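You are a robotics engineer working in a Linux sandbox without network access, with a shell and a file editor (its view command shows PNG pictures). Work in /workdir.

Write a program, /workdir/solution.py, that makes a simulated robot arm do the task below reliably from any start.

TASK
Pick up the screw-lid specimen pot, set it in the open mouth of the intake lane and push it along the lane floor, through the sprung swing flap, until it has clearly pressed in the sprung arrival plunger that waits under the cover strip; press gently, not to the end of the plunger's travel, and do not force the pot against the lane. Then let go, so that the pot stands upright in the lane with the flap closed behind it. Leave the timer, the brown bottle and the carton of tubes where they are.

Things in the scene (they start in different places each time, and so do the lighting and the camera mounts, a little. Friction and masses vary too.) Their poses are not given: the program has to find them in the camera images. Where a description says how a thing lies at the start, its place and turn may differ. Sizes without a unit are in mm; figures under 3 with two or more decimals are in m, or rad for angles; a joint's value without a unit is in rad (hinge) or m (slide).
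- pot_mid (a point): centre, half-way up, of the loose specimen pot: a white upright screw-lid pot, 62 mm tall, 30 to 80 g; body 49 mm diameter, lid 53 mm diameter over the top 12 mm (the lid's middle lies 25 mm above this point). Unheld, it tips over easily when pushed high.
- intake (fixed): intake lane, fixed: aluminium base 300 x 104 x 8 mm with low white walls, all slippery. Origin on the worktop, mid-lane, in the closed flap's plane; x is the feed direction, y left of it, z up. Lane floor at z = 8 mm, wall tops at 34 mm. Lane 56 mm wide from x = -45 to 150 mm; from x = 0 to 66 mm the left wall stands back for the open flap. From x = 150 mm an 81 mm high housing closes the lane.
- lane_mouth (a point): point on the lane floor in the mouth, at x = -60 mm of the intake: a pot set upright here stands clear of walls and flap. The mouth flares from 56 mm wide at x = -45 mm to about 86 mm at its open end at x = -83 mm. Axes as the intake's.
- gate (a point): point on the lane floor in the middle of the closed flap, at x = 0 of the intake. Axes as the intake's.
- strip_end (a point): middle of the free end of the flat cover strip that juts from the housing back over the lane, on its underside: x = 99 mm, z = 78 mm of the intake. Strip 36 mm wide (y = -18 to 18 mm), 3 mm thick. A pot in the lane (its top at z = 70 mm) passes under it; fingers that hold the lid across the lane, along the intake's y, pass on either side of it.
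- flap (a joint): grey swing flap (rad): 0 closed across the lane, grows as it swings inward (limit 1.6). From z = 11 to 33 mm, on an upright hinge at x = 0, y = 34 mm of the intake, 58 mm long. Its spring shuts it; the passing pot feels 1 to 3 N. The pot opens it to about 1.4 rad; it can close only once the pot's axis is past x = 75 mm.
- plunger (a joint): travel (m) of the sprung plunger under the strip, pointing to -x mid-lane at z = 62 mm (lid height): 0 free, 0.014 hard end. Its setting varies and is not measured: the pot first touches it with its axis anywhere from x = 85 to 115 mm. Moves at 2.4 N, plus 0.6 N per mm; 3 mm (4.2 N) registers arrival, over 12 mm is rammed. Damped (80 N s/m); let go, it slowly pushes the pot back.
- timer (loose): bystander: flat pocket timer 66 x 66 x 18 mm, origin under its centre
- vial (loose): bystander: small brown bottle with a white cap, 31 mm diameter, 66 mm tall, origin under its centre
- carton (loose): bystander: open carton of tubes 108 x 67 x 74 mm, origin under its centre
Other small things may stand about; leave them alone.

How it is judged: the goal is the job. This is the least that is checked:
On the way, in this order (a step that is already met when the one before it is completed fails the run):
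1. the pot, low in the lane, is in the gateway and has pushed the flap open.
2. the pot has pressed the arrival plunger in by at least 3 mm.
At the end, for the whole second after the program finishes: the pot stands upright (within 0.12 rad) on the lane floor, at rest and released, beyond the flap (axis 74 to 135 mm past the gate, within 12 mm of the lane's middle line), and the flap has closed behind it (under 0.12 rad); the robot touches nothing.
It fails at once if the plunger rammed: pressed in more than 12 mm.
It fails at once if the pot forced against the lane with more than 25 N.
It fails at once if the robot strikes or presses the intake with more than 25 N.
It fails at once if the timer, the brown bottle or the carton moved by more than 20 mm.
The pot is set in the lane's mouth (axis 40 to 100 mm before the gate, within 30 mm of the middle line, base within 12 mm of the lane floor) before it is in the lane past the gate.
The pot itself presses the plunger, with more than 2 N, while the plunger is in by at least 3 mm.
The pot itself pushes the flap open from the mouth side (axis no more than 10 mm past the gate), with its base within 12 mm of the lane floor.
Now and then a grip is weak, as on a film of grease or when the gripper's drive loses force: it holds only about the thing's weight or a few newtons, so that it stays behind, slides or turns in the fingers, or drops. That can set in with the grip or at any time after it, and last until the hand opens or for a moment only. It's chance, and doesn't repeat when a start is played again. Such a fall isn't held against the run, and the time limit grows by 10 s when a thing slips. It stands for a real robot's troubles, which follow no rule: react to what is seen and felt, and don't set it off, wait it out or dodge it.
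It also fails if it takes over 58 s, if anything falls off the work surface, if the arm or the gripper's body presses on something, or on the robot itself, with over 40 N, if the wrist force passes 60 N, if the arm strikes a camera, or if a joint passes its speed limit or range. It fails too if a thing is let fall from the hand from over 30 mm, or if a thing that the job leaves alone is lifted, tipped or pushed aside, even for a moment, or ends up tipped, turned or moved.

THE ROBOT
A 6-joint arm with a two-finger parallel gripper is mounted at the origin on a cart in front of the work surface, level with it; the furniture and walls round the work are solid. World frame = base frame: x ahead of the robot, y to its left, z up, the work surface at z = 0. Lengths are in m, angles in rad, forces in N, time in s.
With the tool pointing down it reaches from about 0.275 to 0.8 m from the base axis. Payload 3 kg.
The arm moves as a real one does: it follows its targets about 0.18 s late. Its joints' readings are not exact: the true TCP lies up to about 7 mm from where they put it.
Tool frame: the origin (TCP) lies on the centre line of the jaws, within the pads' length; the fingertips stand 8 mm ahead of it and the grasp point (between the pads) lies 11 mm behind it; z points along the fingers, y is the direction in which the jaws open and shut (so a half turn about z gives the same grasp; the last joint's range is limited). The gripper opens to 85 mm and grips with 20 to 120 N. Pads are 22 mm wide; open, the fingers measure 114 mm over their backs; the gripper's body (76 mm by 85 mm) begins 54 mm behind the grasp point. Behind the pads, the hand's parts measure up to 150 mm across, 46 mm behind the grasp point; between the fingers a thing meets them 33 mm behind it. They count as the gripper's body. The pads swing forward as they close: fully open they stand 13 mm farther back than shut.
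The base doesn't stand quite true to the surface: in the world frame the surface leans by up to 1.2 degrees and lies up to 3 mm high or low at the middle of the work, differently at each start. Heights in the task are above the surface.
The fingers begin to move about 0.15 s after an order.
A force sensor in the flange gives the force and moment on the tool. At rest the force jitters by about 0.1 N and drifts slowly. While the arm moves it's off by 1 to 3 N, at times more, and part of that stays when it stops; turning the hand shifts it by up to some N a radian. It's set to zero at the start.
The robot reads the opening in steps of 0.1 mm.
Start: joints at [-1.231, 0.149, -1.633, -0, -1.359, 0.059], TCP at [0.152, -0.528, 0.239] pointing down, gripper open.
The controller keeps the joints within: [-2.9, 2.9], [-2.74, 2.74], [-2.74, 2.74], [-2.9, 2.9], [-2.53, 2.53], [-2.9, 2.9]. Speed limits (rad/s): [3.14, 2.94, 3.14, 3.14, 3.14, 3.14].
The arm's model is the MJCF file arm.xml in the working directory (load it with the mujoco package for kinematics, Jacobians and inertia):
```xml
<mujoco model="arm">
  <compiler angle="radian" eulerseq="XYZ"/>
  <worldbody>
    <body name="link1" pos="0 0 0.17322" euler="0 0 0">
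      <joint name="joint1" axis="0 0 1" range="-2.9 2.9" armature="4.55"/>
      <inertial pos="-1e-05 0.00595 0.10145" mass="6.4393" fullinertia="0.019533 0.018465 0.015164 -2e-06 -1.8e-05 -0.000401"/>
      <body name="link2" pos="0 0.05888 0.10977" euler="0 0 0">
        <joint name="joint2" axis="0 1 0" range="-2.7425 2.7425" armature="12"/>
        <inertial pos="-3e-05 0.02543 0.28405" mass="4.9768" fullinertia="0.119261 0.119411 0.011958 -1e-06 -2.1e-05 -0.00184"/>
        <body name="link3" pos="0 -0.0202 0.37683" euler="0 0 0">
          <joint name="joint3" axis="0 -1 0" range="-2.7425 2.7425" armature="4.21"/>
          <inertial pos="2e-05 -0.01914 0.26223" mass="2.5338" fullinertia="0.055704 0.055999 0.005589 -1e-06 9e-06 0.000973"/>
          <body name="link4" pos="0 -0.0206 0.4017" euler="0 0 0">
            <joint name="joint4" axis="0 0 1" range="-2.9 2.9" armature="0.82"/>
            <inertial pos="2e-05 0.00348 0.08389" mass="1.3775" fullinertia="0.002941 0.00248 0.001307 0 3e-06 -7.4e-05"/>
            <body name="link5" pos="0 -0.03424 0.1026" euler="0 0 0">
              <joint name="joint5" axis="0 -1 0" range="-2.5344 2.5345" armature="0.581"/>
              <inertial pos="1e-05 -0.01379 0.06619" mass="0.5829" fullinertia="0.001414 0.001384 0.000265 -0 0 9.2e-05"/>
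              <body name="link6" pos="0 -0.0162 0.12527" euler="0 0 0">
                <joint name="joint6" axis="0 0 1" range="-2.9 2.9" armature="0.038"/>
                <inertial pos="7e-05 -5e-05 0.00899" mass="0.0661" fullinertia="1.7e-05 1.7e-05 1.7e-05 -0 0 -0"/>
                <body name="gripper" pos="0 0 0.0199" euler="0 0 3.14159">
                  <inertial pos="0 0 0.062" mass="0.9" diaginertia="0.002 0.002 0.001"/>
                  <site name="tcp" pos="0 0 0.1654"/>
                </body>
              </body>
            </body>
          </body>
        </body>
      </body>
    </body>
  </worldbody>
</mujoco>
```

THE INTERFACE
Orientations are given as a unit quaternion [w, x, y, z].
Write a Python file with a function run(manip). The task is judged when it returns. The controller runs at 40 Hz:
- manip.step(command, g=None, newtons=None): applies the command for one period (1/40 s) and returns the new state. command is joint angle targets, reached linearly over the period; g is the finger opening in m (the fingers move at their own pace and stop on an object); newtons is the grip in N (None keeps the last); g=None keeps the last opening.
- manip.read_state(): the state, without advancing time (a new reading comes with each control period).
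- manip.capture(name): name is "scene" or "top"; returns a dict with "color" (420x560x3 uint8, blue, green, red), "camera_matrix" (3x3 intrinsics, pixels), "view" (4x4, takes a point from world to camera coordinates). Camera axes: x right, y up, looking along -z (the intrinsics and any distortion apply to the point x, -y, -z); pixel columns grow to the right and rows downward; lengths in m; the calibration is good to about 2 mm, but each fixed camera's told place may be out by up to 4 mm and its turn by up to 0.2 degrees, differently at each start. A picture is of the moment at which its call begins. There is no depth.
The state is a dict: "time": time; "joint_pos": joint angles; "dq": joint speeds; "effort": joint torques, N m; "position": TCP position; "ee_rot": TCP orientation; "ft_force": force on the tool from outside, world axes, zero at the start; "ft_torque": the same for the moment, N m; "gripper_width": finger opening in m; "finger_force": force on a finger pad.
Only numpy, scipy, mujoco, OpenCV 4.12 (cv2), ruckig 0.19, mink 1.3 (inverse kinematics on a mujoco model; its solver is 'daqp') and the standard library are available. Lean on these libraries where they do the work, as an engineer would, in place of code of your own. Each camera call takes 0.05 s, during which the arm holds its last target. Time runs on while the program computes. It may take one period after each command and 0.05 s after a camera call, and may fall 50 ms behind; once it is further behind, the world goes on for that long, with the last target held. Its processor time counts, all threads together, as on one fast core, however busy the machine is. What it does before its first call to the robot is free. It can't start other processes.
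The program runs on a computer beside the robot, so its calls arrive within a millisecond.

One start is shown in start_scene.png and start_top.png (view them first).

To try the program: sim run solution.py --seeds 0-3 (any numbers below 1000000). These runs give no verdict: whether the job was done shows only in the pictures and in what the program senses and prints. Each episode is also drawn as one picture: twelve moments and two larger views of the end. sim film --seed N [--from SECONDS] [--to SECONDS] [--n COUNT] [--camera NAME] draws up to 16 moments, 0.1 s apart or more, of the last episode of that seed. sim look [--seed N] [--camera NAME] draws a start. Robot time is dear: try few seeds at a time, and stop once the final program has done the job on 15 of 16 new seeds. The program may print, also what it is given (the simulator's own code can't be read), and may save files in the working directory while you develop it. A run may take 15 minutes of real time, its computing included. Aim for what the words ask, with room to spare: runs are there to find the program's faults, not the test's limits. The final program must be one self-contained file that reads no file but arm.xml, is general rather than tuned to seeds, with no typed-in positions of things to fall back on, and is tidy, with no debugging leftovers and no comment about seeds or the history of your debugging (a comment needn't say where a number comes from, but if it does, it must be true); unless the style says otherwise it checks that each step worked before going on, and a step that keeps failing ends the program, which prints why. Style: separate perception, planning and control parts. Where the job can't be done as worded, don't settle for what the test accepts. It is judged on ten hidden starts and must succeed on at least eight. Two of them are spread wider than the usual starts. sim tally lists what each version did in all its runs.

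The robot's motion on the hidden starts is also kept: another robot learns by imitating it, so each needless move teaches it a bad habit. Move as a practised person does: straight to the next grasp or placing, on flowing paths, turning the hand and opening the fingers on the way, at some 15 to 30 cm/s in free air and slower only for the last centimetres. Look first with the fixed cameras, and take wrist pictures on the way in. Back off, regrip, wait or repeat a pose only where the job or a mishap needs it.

View /workdir/start_scene.png

View /workdir/start_top.png

```bash
cd /workdir; ls -la; sim --help; sim run --help; sim look --help; sim film --help; nproc; python -V
```

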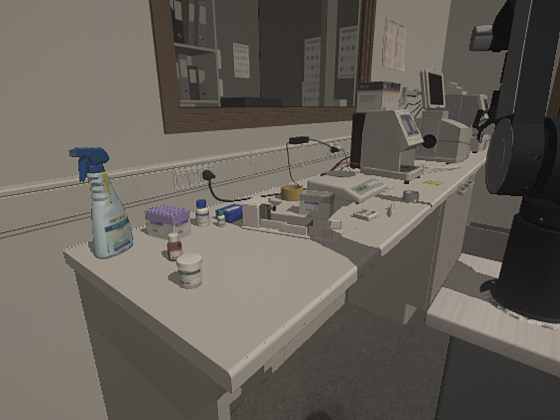

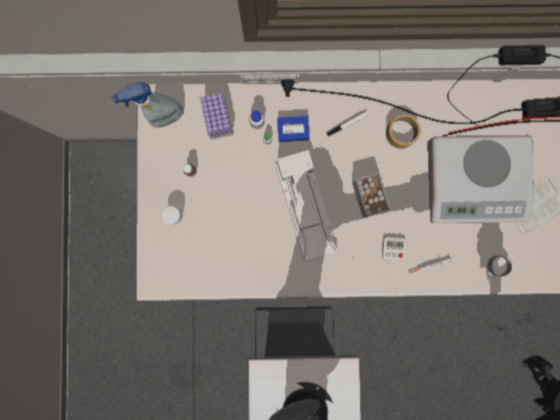

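```text
total 568
drwxr-xr-x  3 agent agent   4096 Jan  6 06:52 .
drwxr-xr-x 23 root  root    4096 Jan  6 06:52 ..
-rw-r--r--  1 agent agent   2088 Jan  1  1970 arm.xml
drwxr-xr-x  2 agent agent   4096 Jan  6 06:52 pics
-rw-r--r--  1 agent agent 302777 Jan  1  1970 start_scene.png
-rw-r--r--  1 agent agent 258407 Jan  1  1970 start_top.png
usage: sim [-h] {run,look,film,tally} ...

positional arguments:
  {run,look,film,tally}

options:
  -h, --help            show this help message and exit
usage: sim run [-h] [--seeds SEEDS] [--film] program

positional arguments:
  program

options:
  -h, --help     show this help message and exit
  --seeds SEEDS
  --film
usage: sim look [-h] [--seed SEED] [--camera CAMERA]

options:
  -h, --help       show this help message and exit
  --seed SEED
  --camera CAMERA
usage: sim film [-h] [--seed SEED] [--from START] [--to STOP] [--n N]
                [--camera CAMERA]

options:
  -h, --help       show this help message and exit
  --seed SEED
  --from START
  --to STOP
  --n N
  --camera CAMERA
4
Python 3.13.15
```

```bash
cd /workdir; mkdir -p data; sim look --seed 1; ls pics; cat > grab.py <<'E'
import numpy as np, pickle, os, time
def run(manip):
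    s=manip.read_state()
    d={n:manip.capture(n) for n in ("scene","top")}
    d['top2']=manip.capture('top'); d['scene2']=manip.capture('scene')
    d['state']=s
    i=len([f for f in os.listdir('data') if f.endswith('.pkl')])
    pickle.dump(d,open(f'data/{i}.pkl','wb'))
    print(i)
    if i<2:
        print(s)
        for n in ('scene','top'): print({k:v for k,v in d[n].items() if k!='color'})
E
time sim run grab.py --seeds 0-1; sim tally; ls -la data pics
```

```text
picture: /workdir/pics/look_1.png
look_1.png
seed 0: ran (1.5 s)
  peaks (forces smoothed over 0.04 s; joint_speed as a share of its limit): {'wrist_N': 0.03, 'joint_speed': 0.0}
  printed:
    1
    {'time': 0.0, 'joint_pos': array([-1.23110419e+00,  1.49594171e-01, -1.63352885e+00,  8.39563062e-05,
           -1.35950416e+00,  5.88748140e-02]), 'dq': array([ 0.0008014 , -0.00054215, -0.00187871, -0.00060437, -0.00136594,
           -0.00014886]), 'effort': array([-1.23708693e-01, -2.49391393e+01,  2.54915504e+01, -7.08380775e-01,
            2.29355114e-02,  4.80912049e-03]), 'position': array([ 0.15237641, -0.52822744,  0.23876384]), 'ee_rot': array([-3.20304781e-04,  7.99100665e-01, -6.01197020e-01, -4.08231844e-04]), 'ft_force': array([0., 0., 0.]), 'ft_torque': array([-6.81131627e-05, -9.58373960e-04,  5.79730375e-04]), 'finger_force': 0.0, 'gripper_width': 0.085412}
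    {'camera_matrix': array([[315.40502501,   0.        , 278.71494133],
           [  0.        , 315.40502501, 207.83460012],
           [  0.        ,   0.        ,   1.        ]]), 'view': array([[-0.79841872, -0.60128615, -0.03134493,  0.46877582],
           [ 0.16093185, -0.26327957,  0.95120177, -0.14543944],
           [-0.58019693,  0.75441291,  0.30697343, -0.59342503],
           [ 0.        ,  0.        ,  0.        ,  1.        ]])}
    {'camera_matrix': array([[472.5954388 ,   0.        , 280.49594917],
           [  0.        , 472.5954388 , 205.801374  ],
           [  0.        ,   0.        ,   1.        ]]), 'view': array([[ 0.00410618, -0.99994737, -0.00940183,  0.07897293],
           [ 0.99814931,  0.00352799,  0.06070842, -0.581504  ],
           [-0.06067205, -0.00963371,  0.99811126, -1.35649169],
           [ 0.        ,  0.        ,  0.        ,  1.        ]])}
seed 1: ran (1.5 s)
  peaks (forces smoothed over 0.04 s; joint_speed as a share of its limit): {'wrist_N': 0.02, 'joint_speed': 0.0}
  printed:
    0
    {'time': 0.0, 'joint_pos': array([-1.23111409e+00,  1.49608063e-01, -1.63354411e+00,  6.73992854e-05,
           -1.35949883e+00,  5.89059369e-02]), 'dq': array([-0.00027296,  0.00030709, -0.00128529, -0.00031848,  0.001559  ,
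            0.00123724]), 'effort': array([ 4.03629119e-01, -2.51161981e+01,  2.54459429e+01, -6.63753101e-01,
            2.27859149e-02,  1.11335735e-02]), 'position': array([ 0.15236473, -0.52822577,  0.23874951]), 'ee_rot': array([-3.20143320e-04,  7.99089376e-01, -6.01212016e-01, -4.22631267e-04]), 'ft_force': array([0., 0., 0.]), 'ft_torque': array([0.0111081 , 0.00740497, 0.00418565]), 'finger_force': 0.0, 'gripper_width': 0.085412}
    {'camera_matrix': array([[315.40502501,   0.        , 278.71494133],
           [  0.        , 315.40502501, 207.83460012],
           [  0.        ,   0.        ,   1.        ]]), 'view': array([[-0.77338934, -0.63385872,  0.00959414,  0.50608796],
           [ 0.2073653 , -0.23865269,  0.94870676, -0.16519714],
           [-0.59905639,  0.73570919,  0.31601176, -0.58685949],
           [ 0.        ,  0.        ,  0.        ,  1.        ]])}
    {'camera_matrix': array([[472.5954388 ,   0.        , 280.49594917],
           [  0.        , 472.5954388 , 205.801374  ],
           [  0.        ,   0.        ,   1.        ]]), 'view': array([[-0.01924916, -0.99977753,  0.00862357,  0.07159306],
           [ 0.99962046, -0.01907469,  0.0198771 , -0.54843306],
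           [-0.01970819,  0.00900292,  0.99976524, -1.37510668],
           [ 0.        ,  0.        ,  0.        ,  1.        ]])}
2 run
version 1, grab.py: 2 runs, on seeds 0-1; peak wrist force 0 N, highest fall 0 mm, largest shift of a thing to be left alone 0 mm
The program as it stands hasn't run.
data:
total 5528
drwxr-xr-x 2 agent agent    4096 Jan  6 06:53 .
drwxr-xr-x 4 agent agent    4096 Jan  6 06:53 ..
-rw-r--r-- 1 agent agent 2824505 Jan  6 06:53 0.pkl
-rw-r--r-- 1 agent agent 2824505 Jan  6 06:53 1.pkl

pics:
total 296
drwxr-xr-x 2 agent agent   4096 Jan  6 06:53 .
drwxr-xr-x 4 agent agent   4096 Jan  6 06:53 ..
-rw-r--r-- 1 agent agent 294171 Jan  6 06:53 look_1.png

real	0m12.317s
user	0m0.044s
sys	0m0.096s
```

```bash
cd /workdir; mv data/0.pkl data/s1.pkl; mv data/1.pkl data/s0.pkl; cat > grab.py <<'E'
import numpy as np, pickle, os, time
def run(manip):
    s=manip.read_state()
    d={n:manip.capture(n) for n in ("scene","top")}
    d['top2']=manip.capture('top'); d['scene2']=manip.capture('scene')
    d['state']=s
    tag='%08d'%int(abs(d['top']['view'][0,3])*1e8)
    pickle.dump(d,open(f'data/t{tag}.pkl','wb'))
    print('TAG',tag)
E
cat > ren.py <<'E'
import sys,re,os
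seed=None
for l in sys.stdin:
    m=re.match(r'seed (\d+)',l)
    if m: seed=m.group(1)
    m=re.search(r'TAG (\d+)',l)
    if m: os.rename(f'data/t{m.group(1)}.pkl',f'data/s{seed}.pkl')
E
sim run grab.py --seeds 2-11 | python ren.py; ls data
cat > mont.py <<'E'
import pickle,cv2,numpy as np,sys
seeds=range(int(sys.argv[1]),int(sys.argv[2]))
D=[pickle.load(open(f'data/s{i}.pkl','rb')) for i in seeds]
for n in ('top','scene'):
    ims=[d[n]['color'][30:330,100:500] if n=='top' else d[n]['color'][110:410,60:460] for d in D]
    cv2.imwrite(f'pics/m_{n}.png',np.vstack([np.hstack(ims[i:i+4]) for i in range(0,len(ims),4)]))
E
python mont.py 0 12
```

View /workdir/pics/m_top.png

View /workdir/pics/m_scene.png

```text
s0.pkl
s1.pkl
s10.pkl
s11.pkl
s2.pkl
s3.pkl
s4.pkl
s5.pkl
s6.pkl
s7.pkl
s8.pkl
s9.pkl
```

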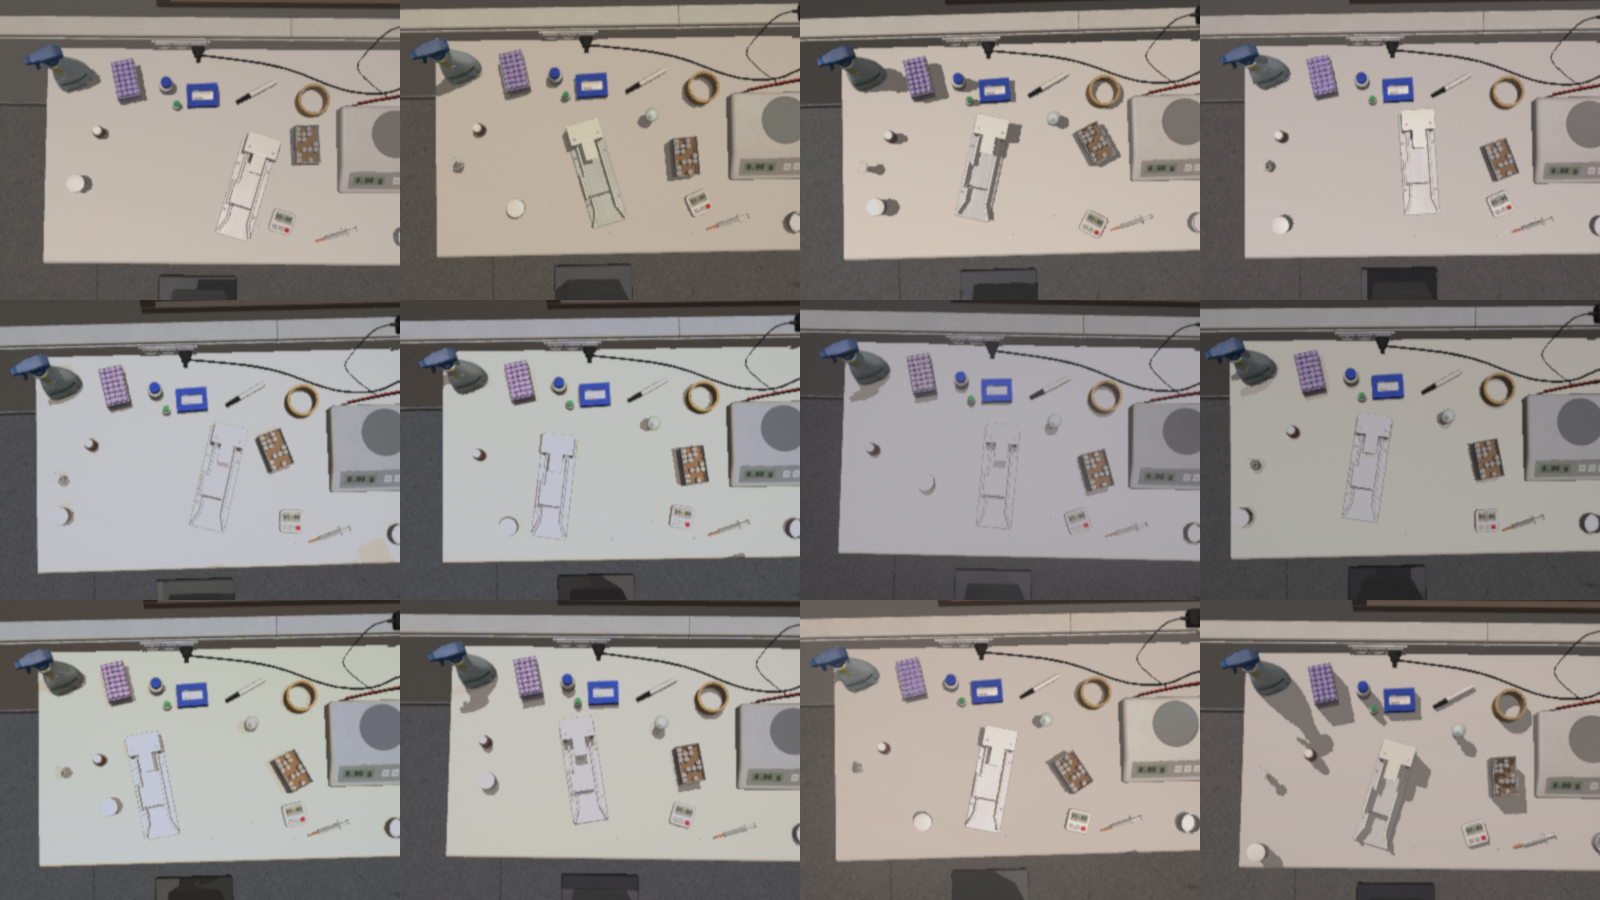

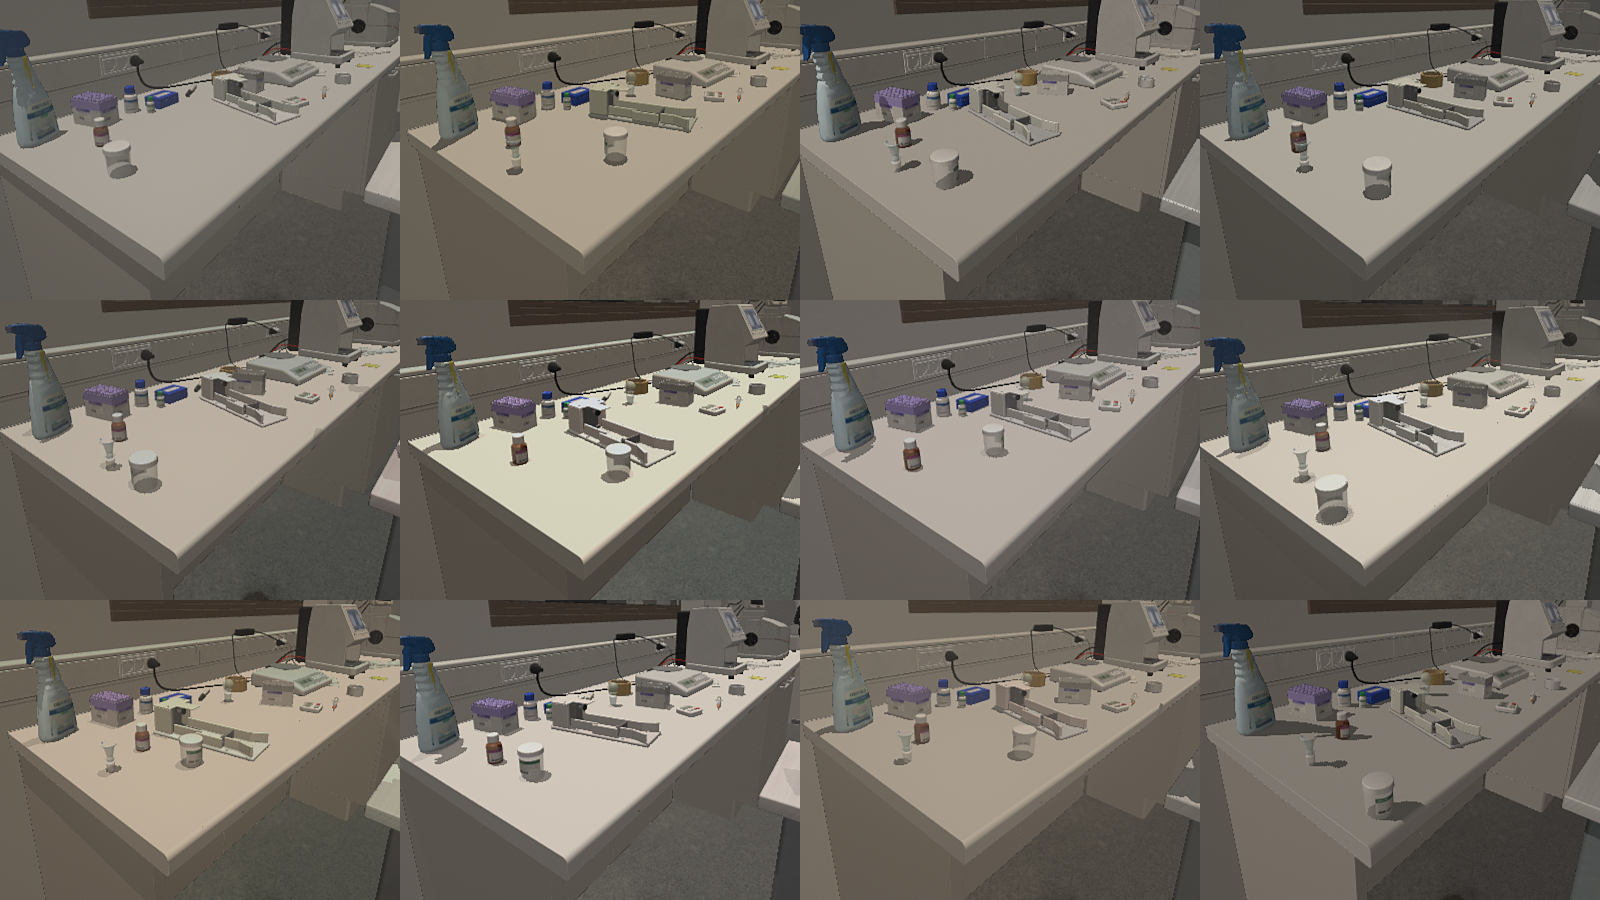

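```bash
cd /workdir; cat > z.py <<'E'
import pickle,cv2,numpy as np,sys
C={0:(248,185),1:(195,172),2:(183,168),3:(218,162),4:(218,176),5:(155,186),6:(198,175),7:(167,167),8:(152,185),9:(183,170),10:(192,178),11:(187,194)}
ims=[]
for s in (0,2,3,5,6,7,9,11):
    d=pickle.load(open(f'data/s{s}.pkl','rb'))
    x,y=C[s];x+=100;y+=30
    ims.append(cv2.resize(d['top']['color'][y-62:y+62,x-40:x+40],None,fx=6,fy=6,interpolation=cv2.INTER_CUBIC))
    print(s,np.linalg.inv(d['top']['view'])[:3,3],np.linalg.inv(d['scene']['view'])[:3,3],(d['top']['color'].astype(float)-d['top2']['color']).std(),(d['scene']['color'].astype(float)-d['scene2']['color']).std())
cv2.imwrite('pics/z.png',np.vstack([np.hstack(ims[:4]),np.hstack(ims[4:])]))
ims=[]
for s in (2,5,7,9):
    d=pickle.load(open(f'data/s{s}.pkl','rb'))
    ims.append(cv2.resize(d['scene']['color'][185:335,160:360],None,fx=5,fy=5,interpolation=cv2.INTER_CUBIC))
cv2.imwrite('pics/z2.png',np.vstack([np.hstack(ims[:2]),np.hstack(ims[2:])]))
E
python z.py
```

View /workdir/pics/z.png

View /workdir/pics/z2.png

View /workdir/pics/look_1.png

```text
0 [0.49780241 0.06795227 1.38997431] [0.05338185 0.69126468 0.33520172] 0.994747370391547 1.1361797769040773
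2 [0.47912594 0.04583964 1.40986739] [0.04805178 0.68834333 0.34218784] 1.0412803924423093 1.173834623451824
3 [0.47169177 0.05677459 1.40220746] [0.0515011  0.70234144 0.33116219] 1.0180921278502593 1.2241916159231485
5 [0.47566887 0.04677915 1.41022096] [0.05933791 0.71563951 0.33800274] 1.0548761422167456 1.202780808353955
6 [0.50394219 0.04688728 1.41404039] [0.07563044 0.71990067 0.36271878] 1.0704917552314412 1.145480427776603
7 [0.48845183 0.05953411 1.38127099] [0.03680282 0.69465521 0.33027763] 1.1243510305373476 1.1782809656153048
9 [0.49040051 0.07516942 1.40752225] [0.05542472 0.72838211 0.32831789] 1.0335843854595392 1.1865519644850402
11 [0.46641481 0.07863401 1.37787129] [0.03828535 0.72039638 0.33669235] 1.0156317394880836 1.1960936988337703
```

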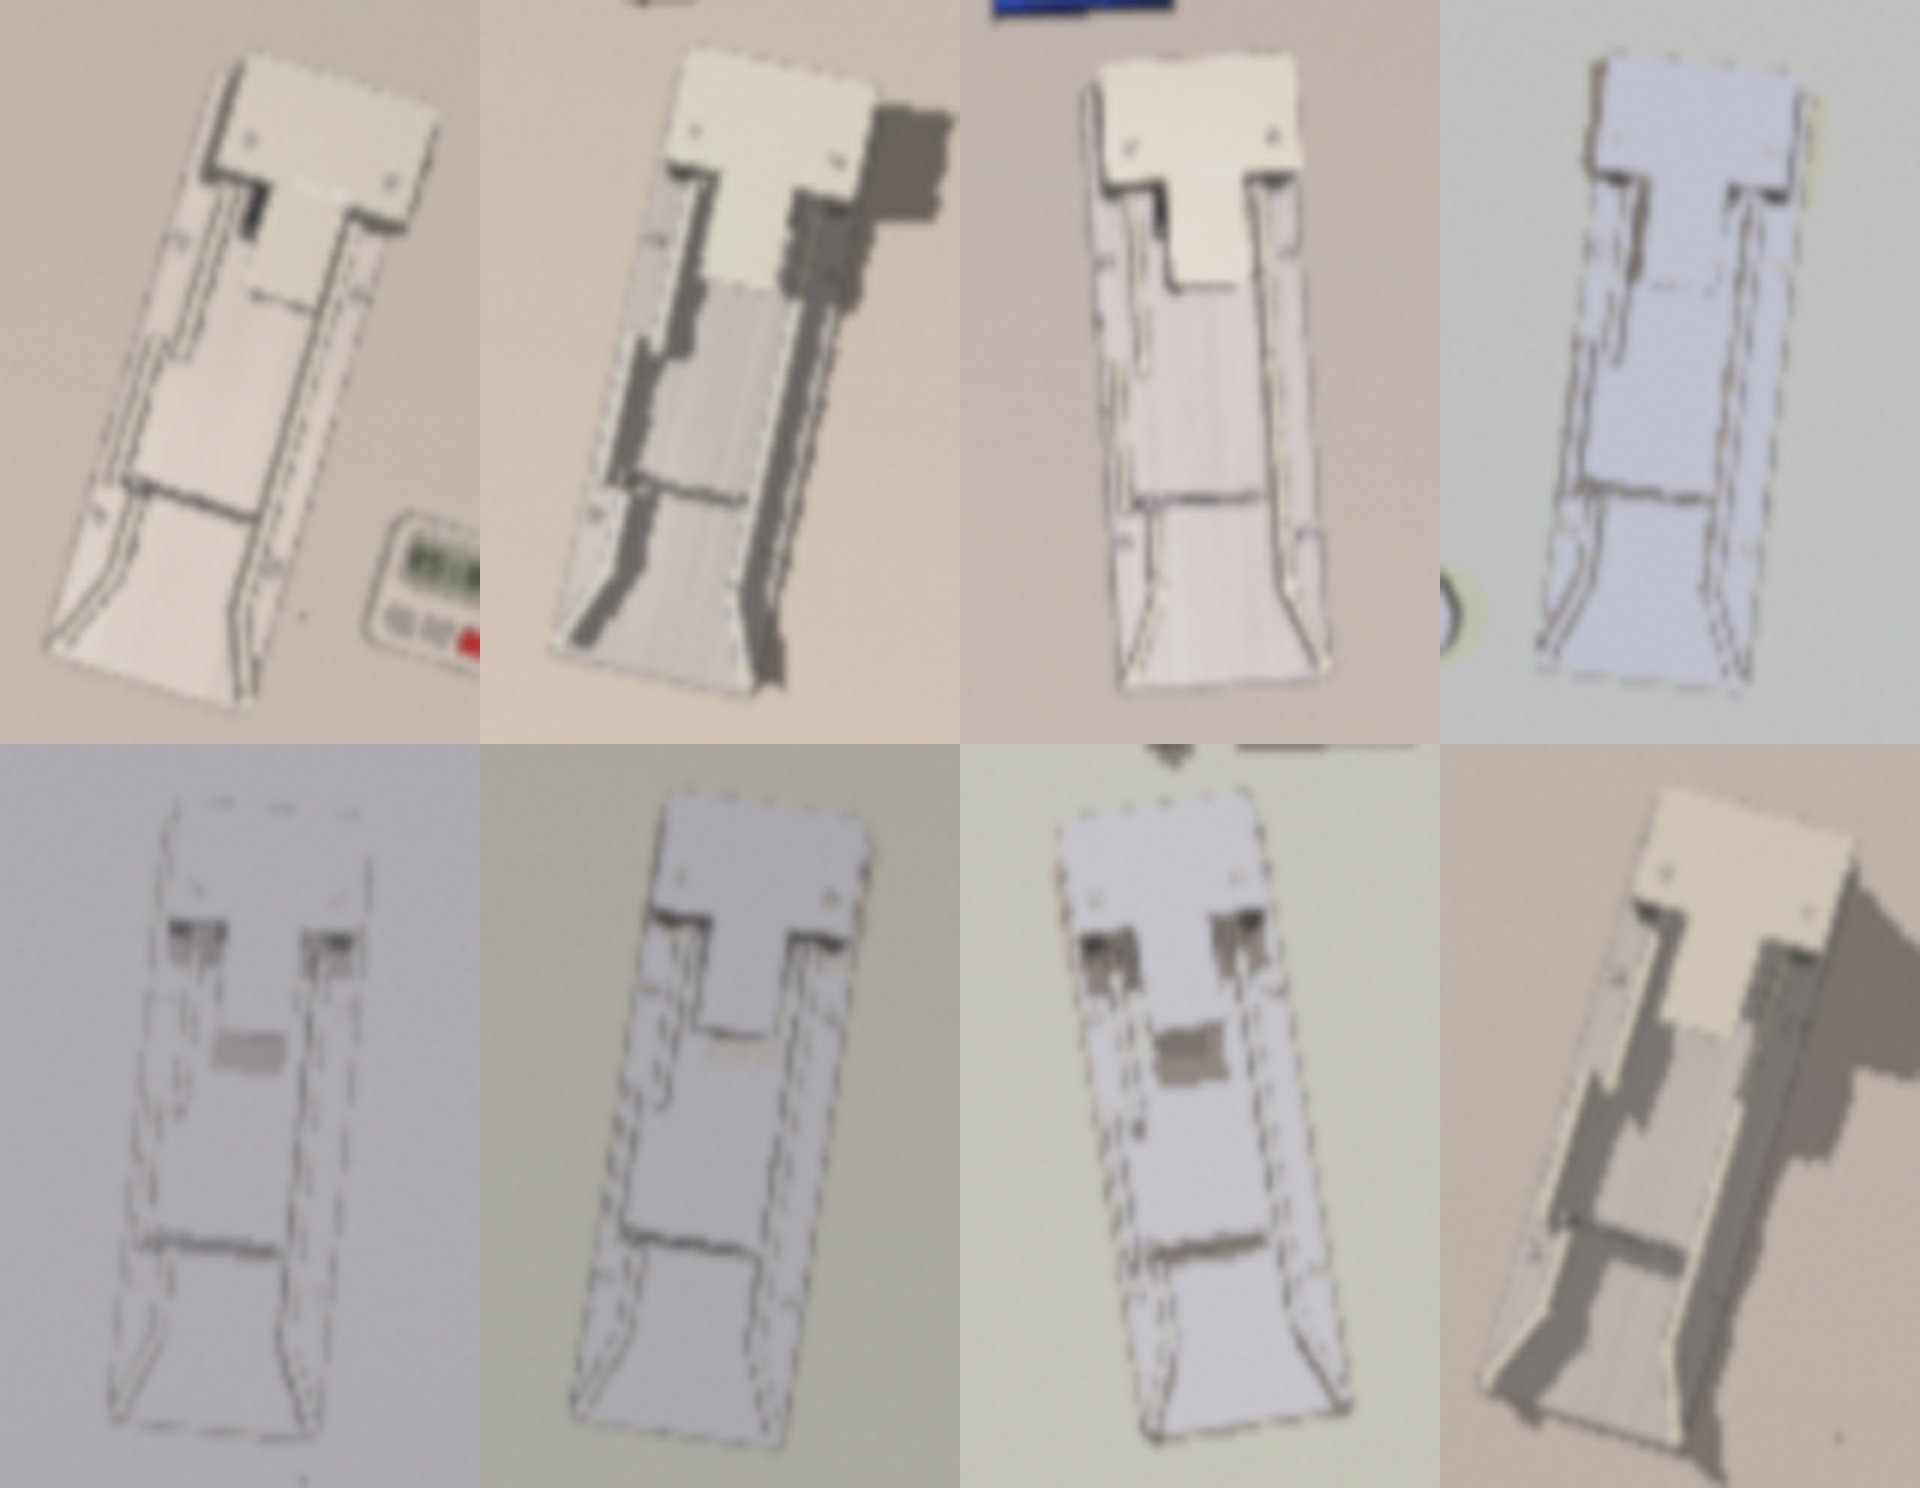

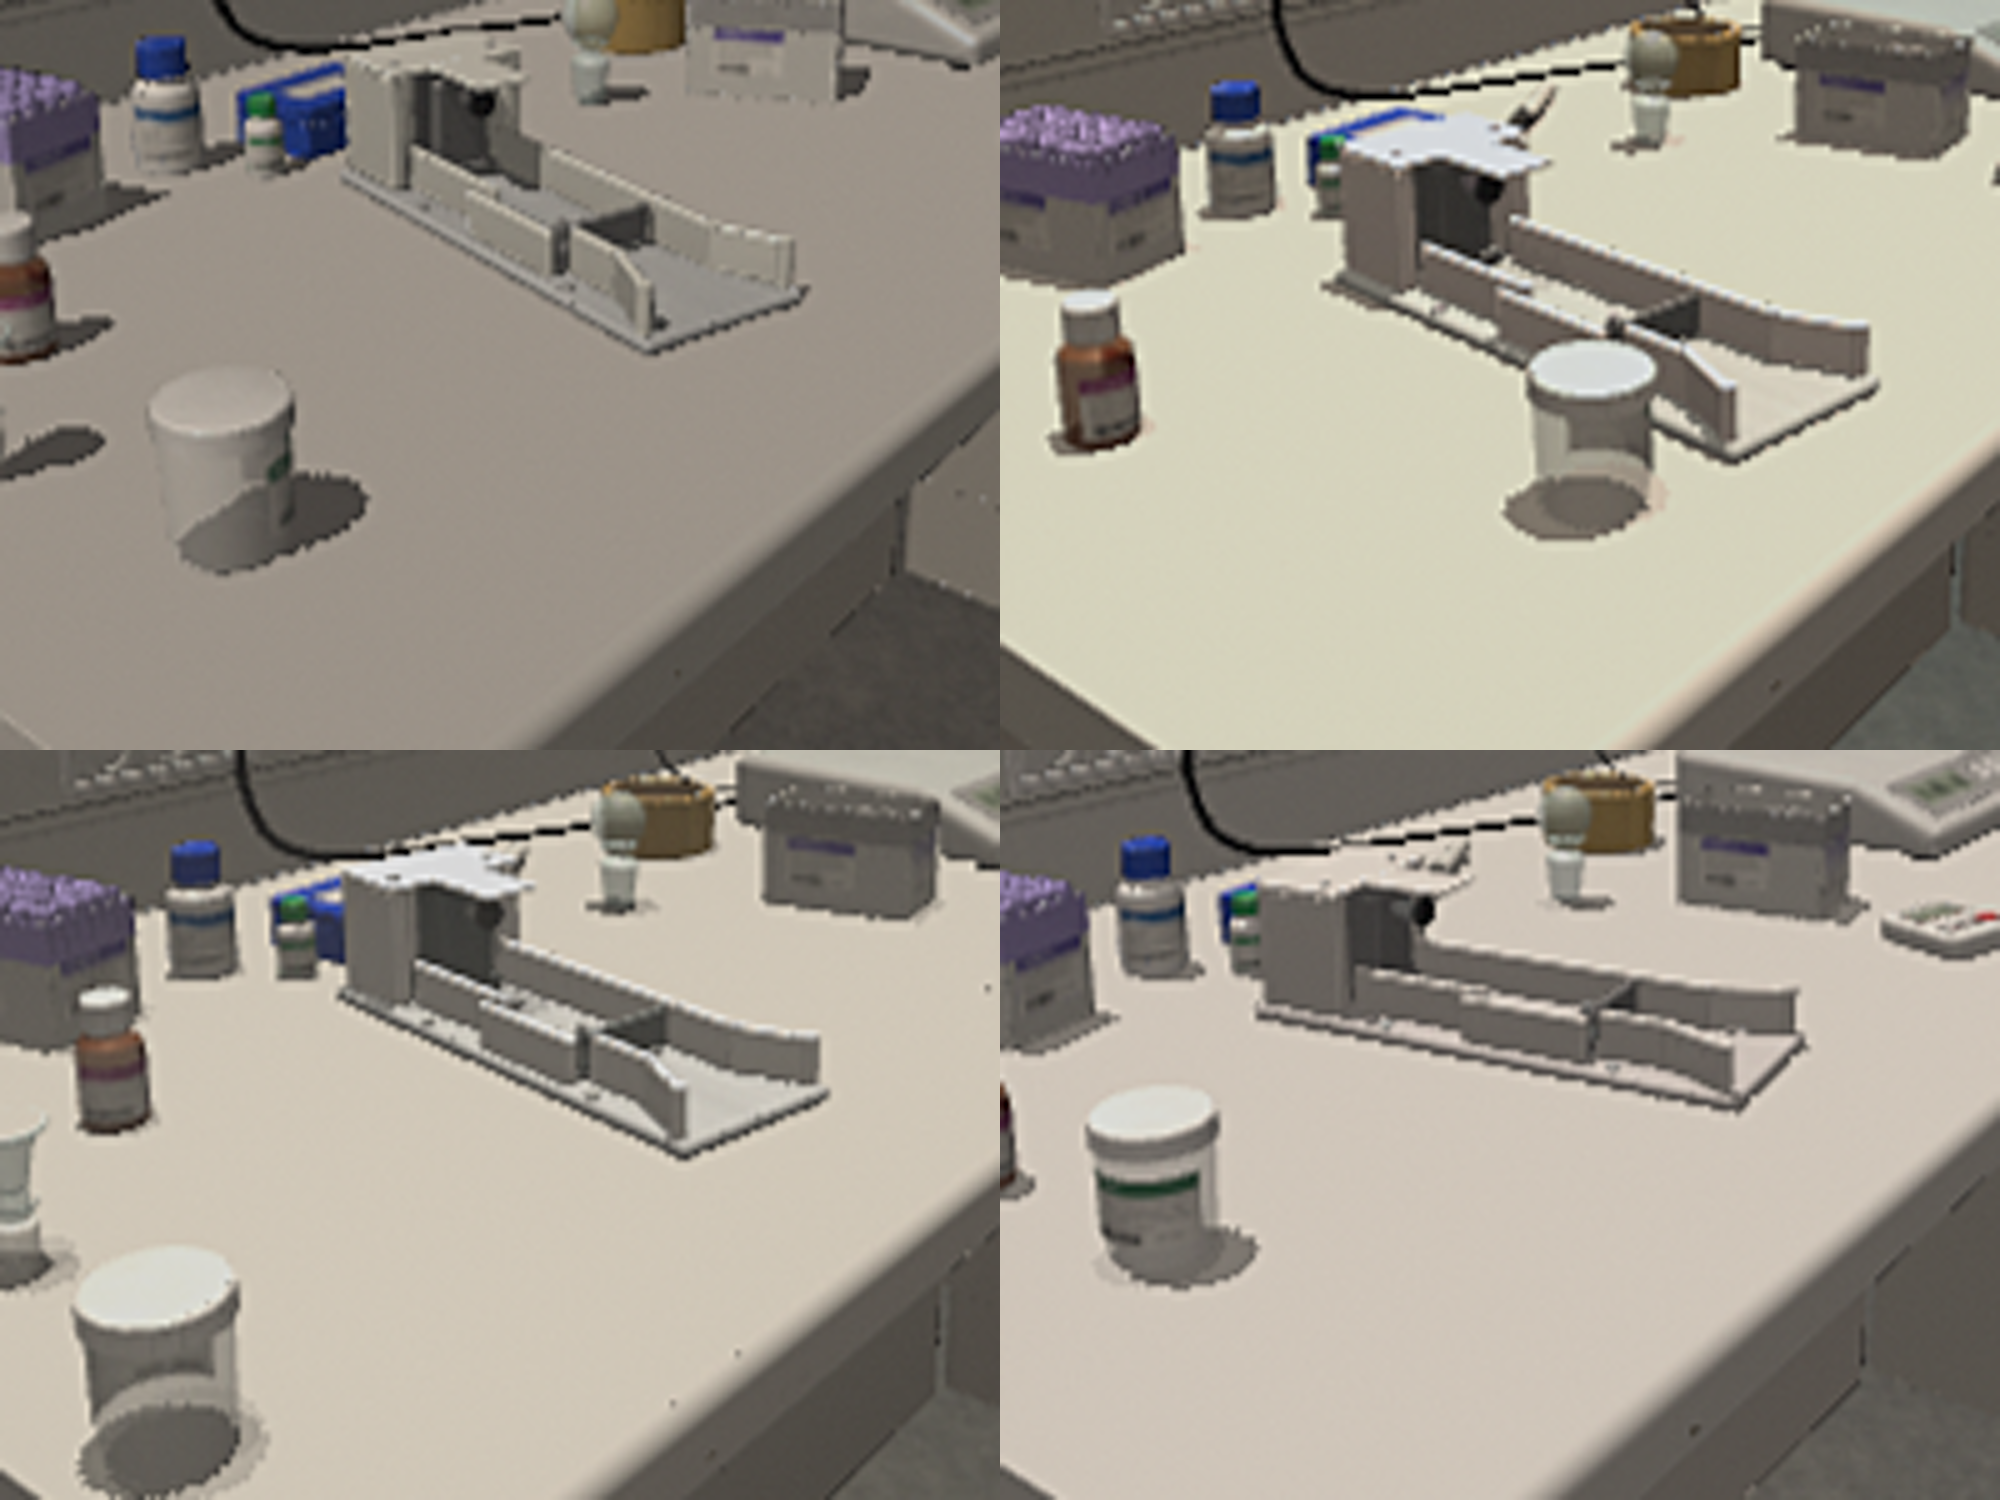

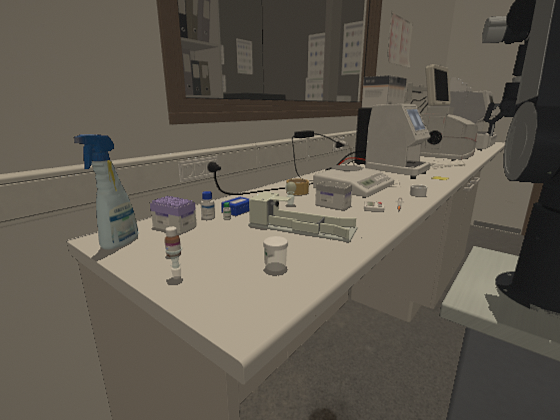

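```bash
cd /workdir; cat > per0.py <<'E'
import pickle,cv2,numpy as np,sys,time
from scipy.optimize import minimize
from scipy.ndimage import map_coordinates
def load(s): return pickle.load(open(f'data/s{s}.pkl','rb'))
def proj(c,P):
    q=P@c['view'][:3,:3].T+c['view'][:3,3]; K=c['camera_matrix']
    return np.stack([K[0,0]*q[...,0]/-q[...,2]+K[0,2],K[1,1]*q[...,1]/q[...,2]+K[1,2]],-1)
def back(c,uv,z):
    K=c['camera_matrix'];T=np.linalg.inv(c['view'])
    d=T[:3,:3]@np.array([(uv[0]-K[0,2])/K[0,0],-(uv[1]-K[1,2])/K[1,1],-1]); return T[:3,3]+d*(z-T[2,3])/d[2]
def tf(p,P):
    c,s=np.cos(p[2]),np.sin(p[2]); return np.stack([p[0]+c*P[...,0]-s*P[...,1],p[1]+s*P[...,0]+c*P[...,1],P[...,2]+(p[3] if len(p)>3 else 0)],-1)
def rect(c,p,z,res=.0005):
    X,Y=np.meshgrid(np.arange(-.11,.24,res),np.arange(.07,-.07,-res))
    uv=proj(c,tf(p,np.stack([X,Y,X*0+z],-1))).astype(np.float32)
    return cv2.remap(c['color'],uv[...,0],uv[...,1],cv2.INTER_CUBIC)
if __name__=='__main__':
    C={0:(248,185),2:(183,168),3:(218,162),5:(155,186),7:(167,167),11:(187,194)}
    # corners of base open end, and housing back mid in z.png
    M={0:((45,650),(250,712),(342,80),0,0),2:((550,650),(755,697),(785,68),1,0),3:((1120,690),(1332,675),(1195,58),2,0),5:((1537,668),(1747,690),(1705,60),3,0),7:((572,1420),(782,1450),(765,803),1,1)}
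    out=[]
    for s,(a,b,h,i,j) in M.items():
        d=load(s);c=d['top'];x,y=C[s]
        f=lambda p:((p[0]-480*i+.5)/6-.5+x+60,(p[1]-744*j+.5)/6-.5+y-32)
        A,B,H=back(c,f(a),.008),back(c,f(b),.008),back(c,f(h),.081)
        m=(A+B)/2;v=H-m;yaw=np.arctan2(v[1],v[0]);print(s,m,np.linalg.norm(A-B),np.hypot(*v[:2]),yaw)
        p=(m[0]+.085*np.cos(yaw),m[1]+.085*np.sin(yaw),yaw)
        row=[]
        for z in (.034,.081):
            im=rect(c,p,z)
            for x in range(-100,240,50): cv2.line(im,((x+110)*2,0),((x+110)*2,20),(0,0,255))
            for y in range(-60,61,10): 
                for x in (0,340,690): cv2.line(im,(x,(70-y)*2),(x+8,(70-y)*2),(0,0,255))
            row.append(im)
        out.append(np.hstack(row))
    cv2.imwrite('pics/z.png',np.vstack(out))
    print(back(c,(300,288),0))
E
python per0.py
```

View /workdir/pics/z.png

```text
0 [ 0.40695842 -0.06944941  0.008     ] 0.10331612133675896 0.294637561975683 -0.2879312399664121
2 [0.44132272 0.09934222 0.008     ] 0.10371057324653432 0.29470069420752143 -0.2519668505036058
3 [ 0.44903528 -0.05053321  0.008     ] 0.10404914683597874 0.294824300726043 0.05055434248008637
5 [0.39341583 0.1640619  0.008     ] 0.1040054345138819 0.29740641138037643 -0.13496627727731017
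7 [0.43098462 0.10729309 0.008     ] 0.10233542285886853 0.2971984661388865 -0.1602684032095426
[ 0.31798685 -0.00853124  0.        ]
```

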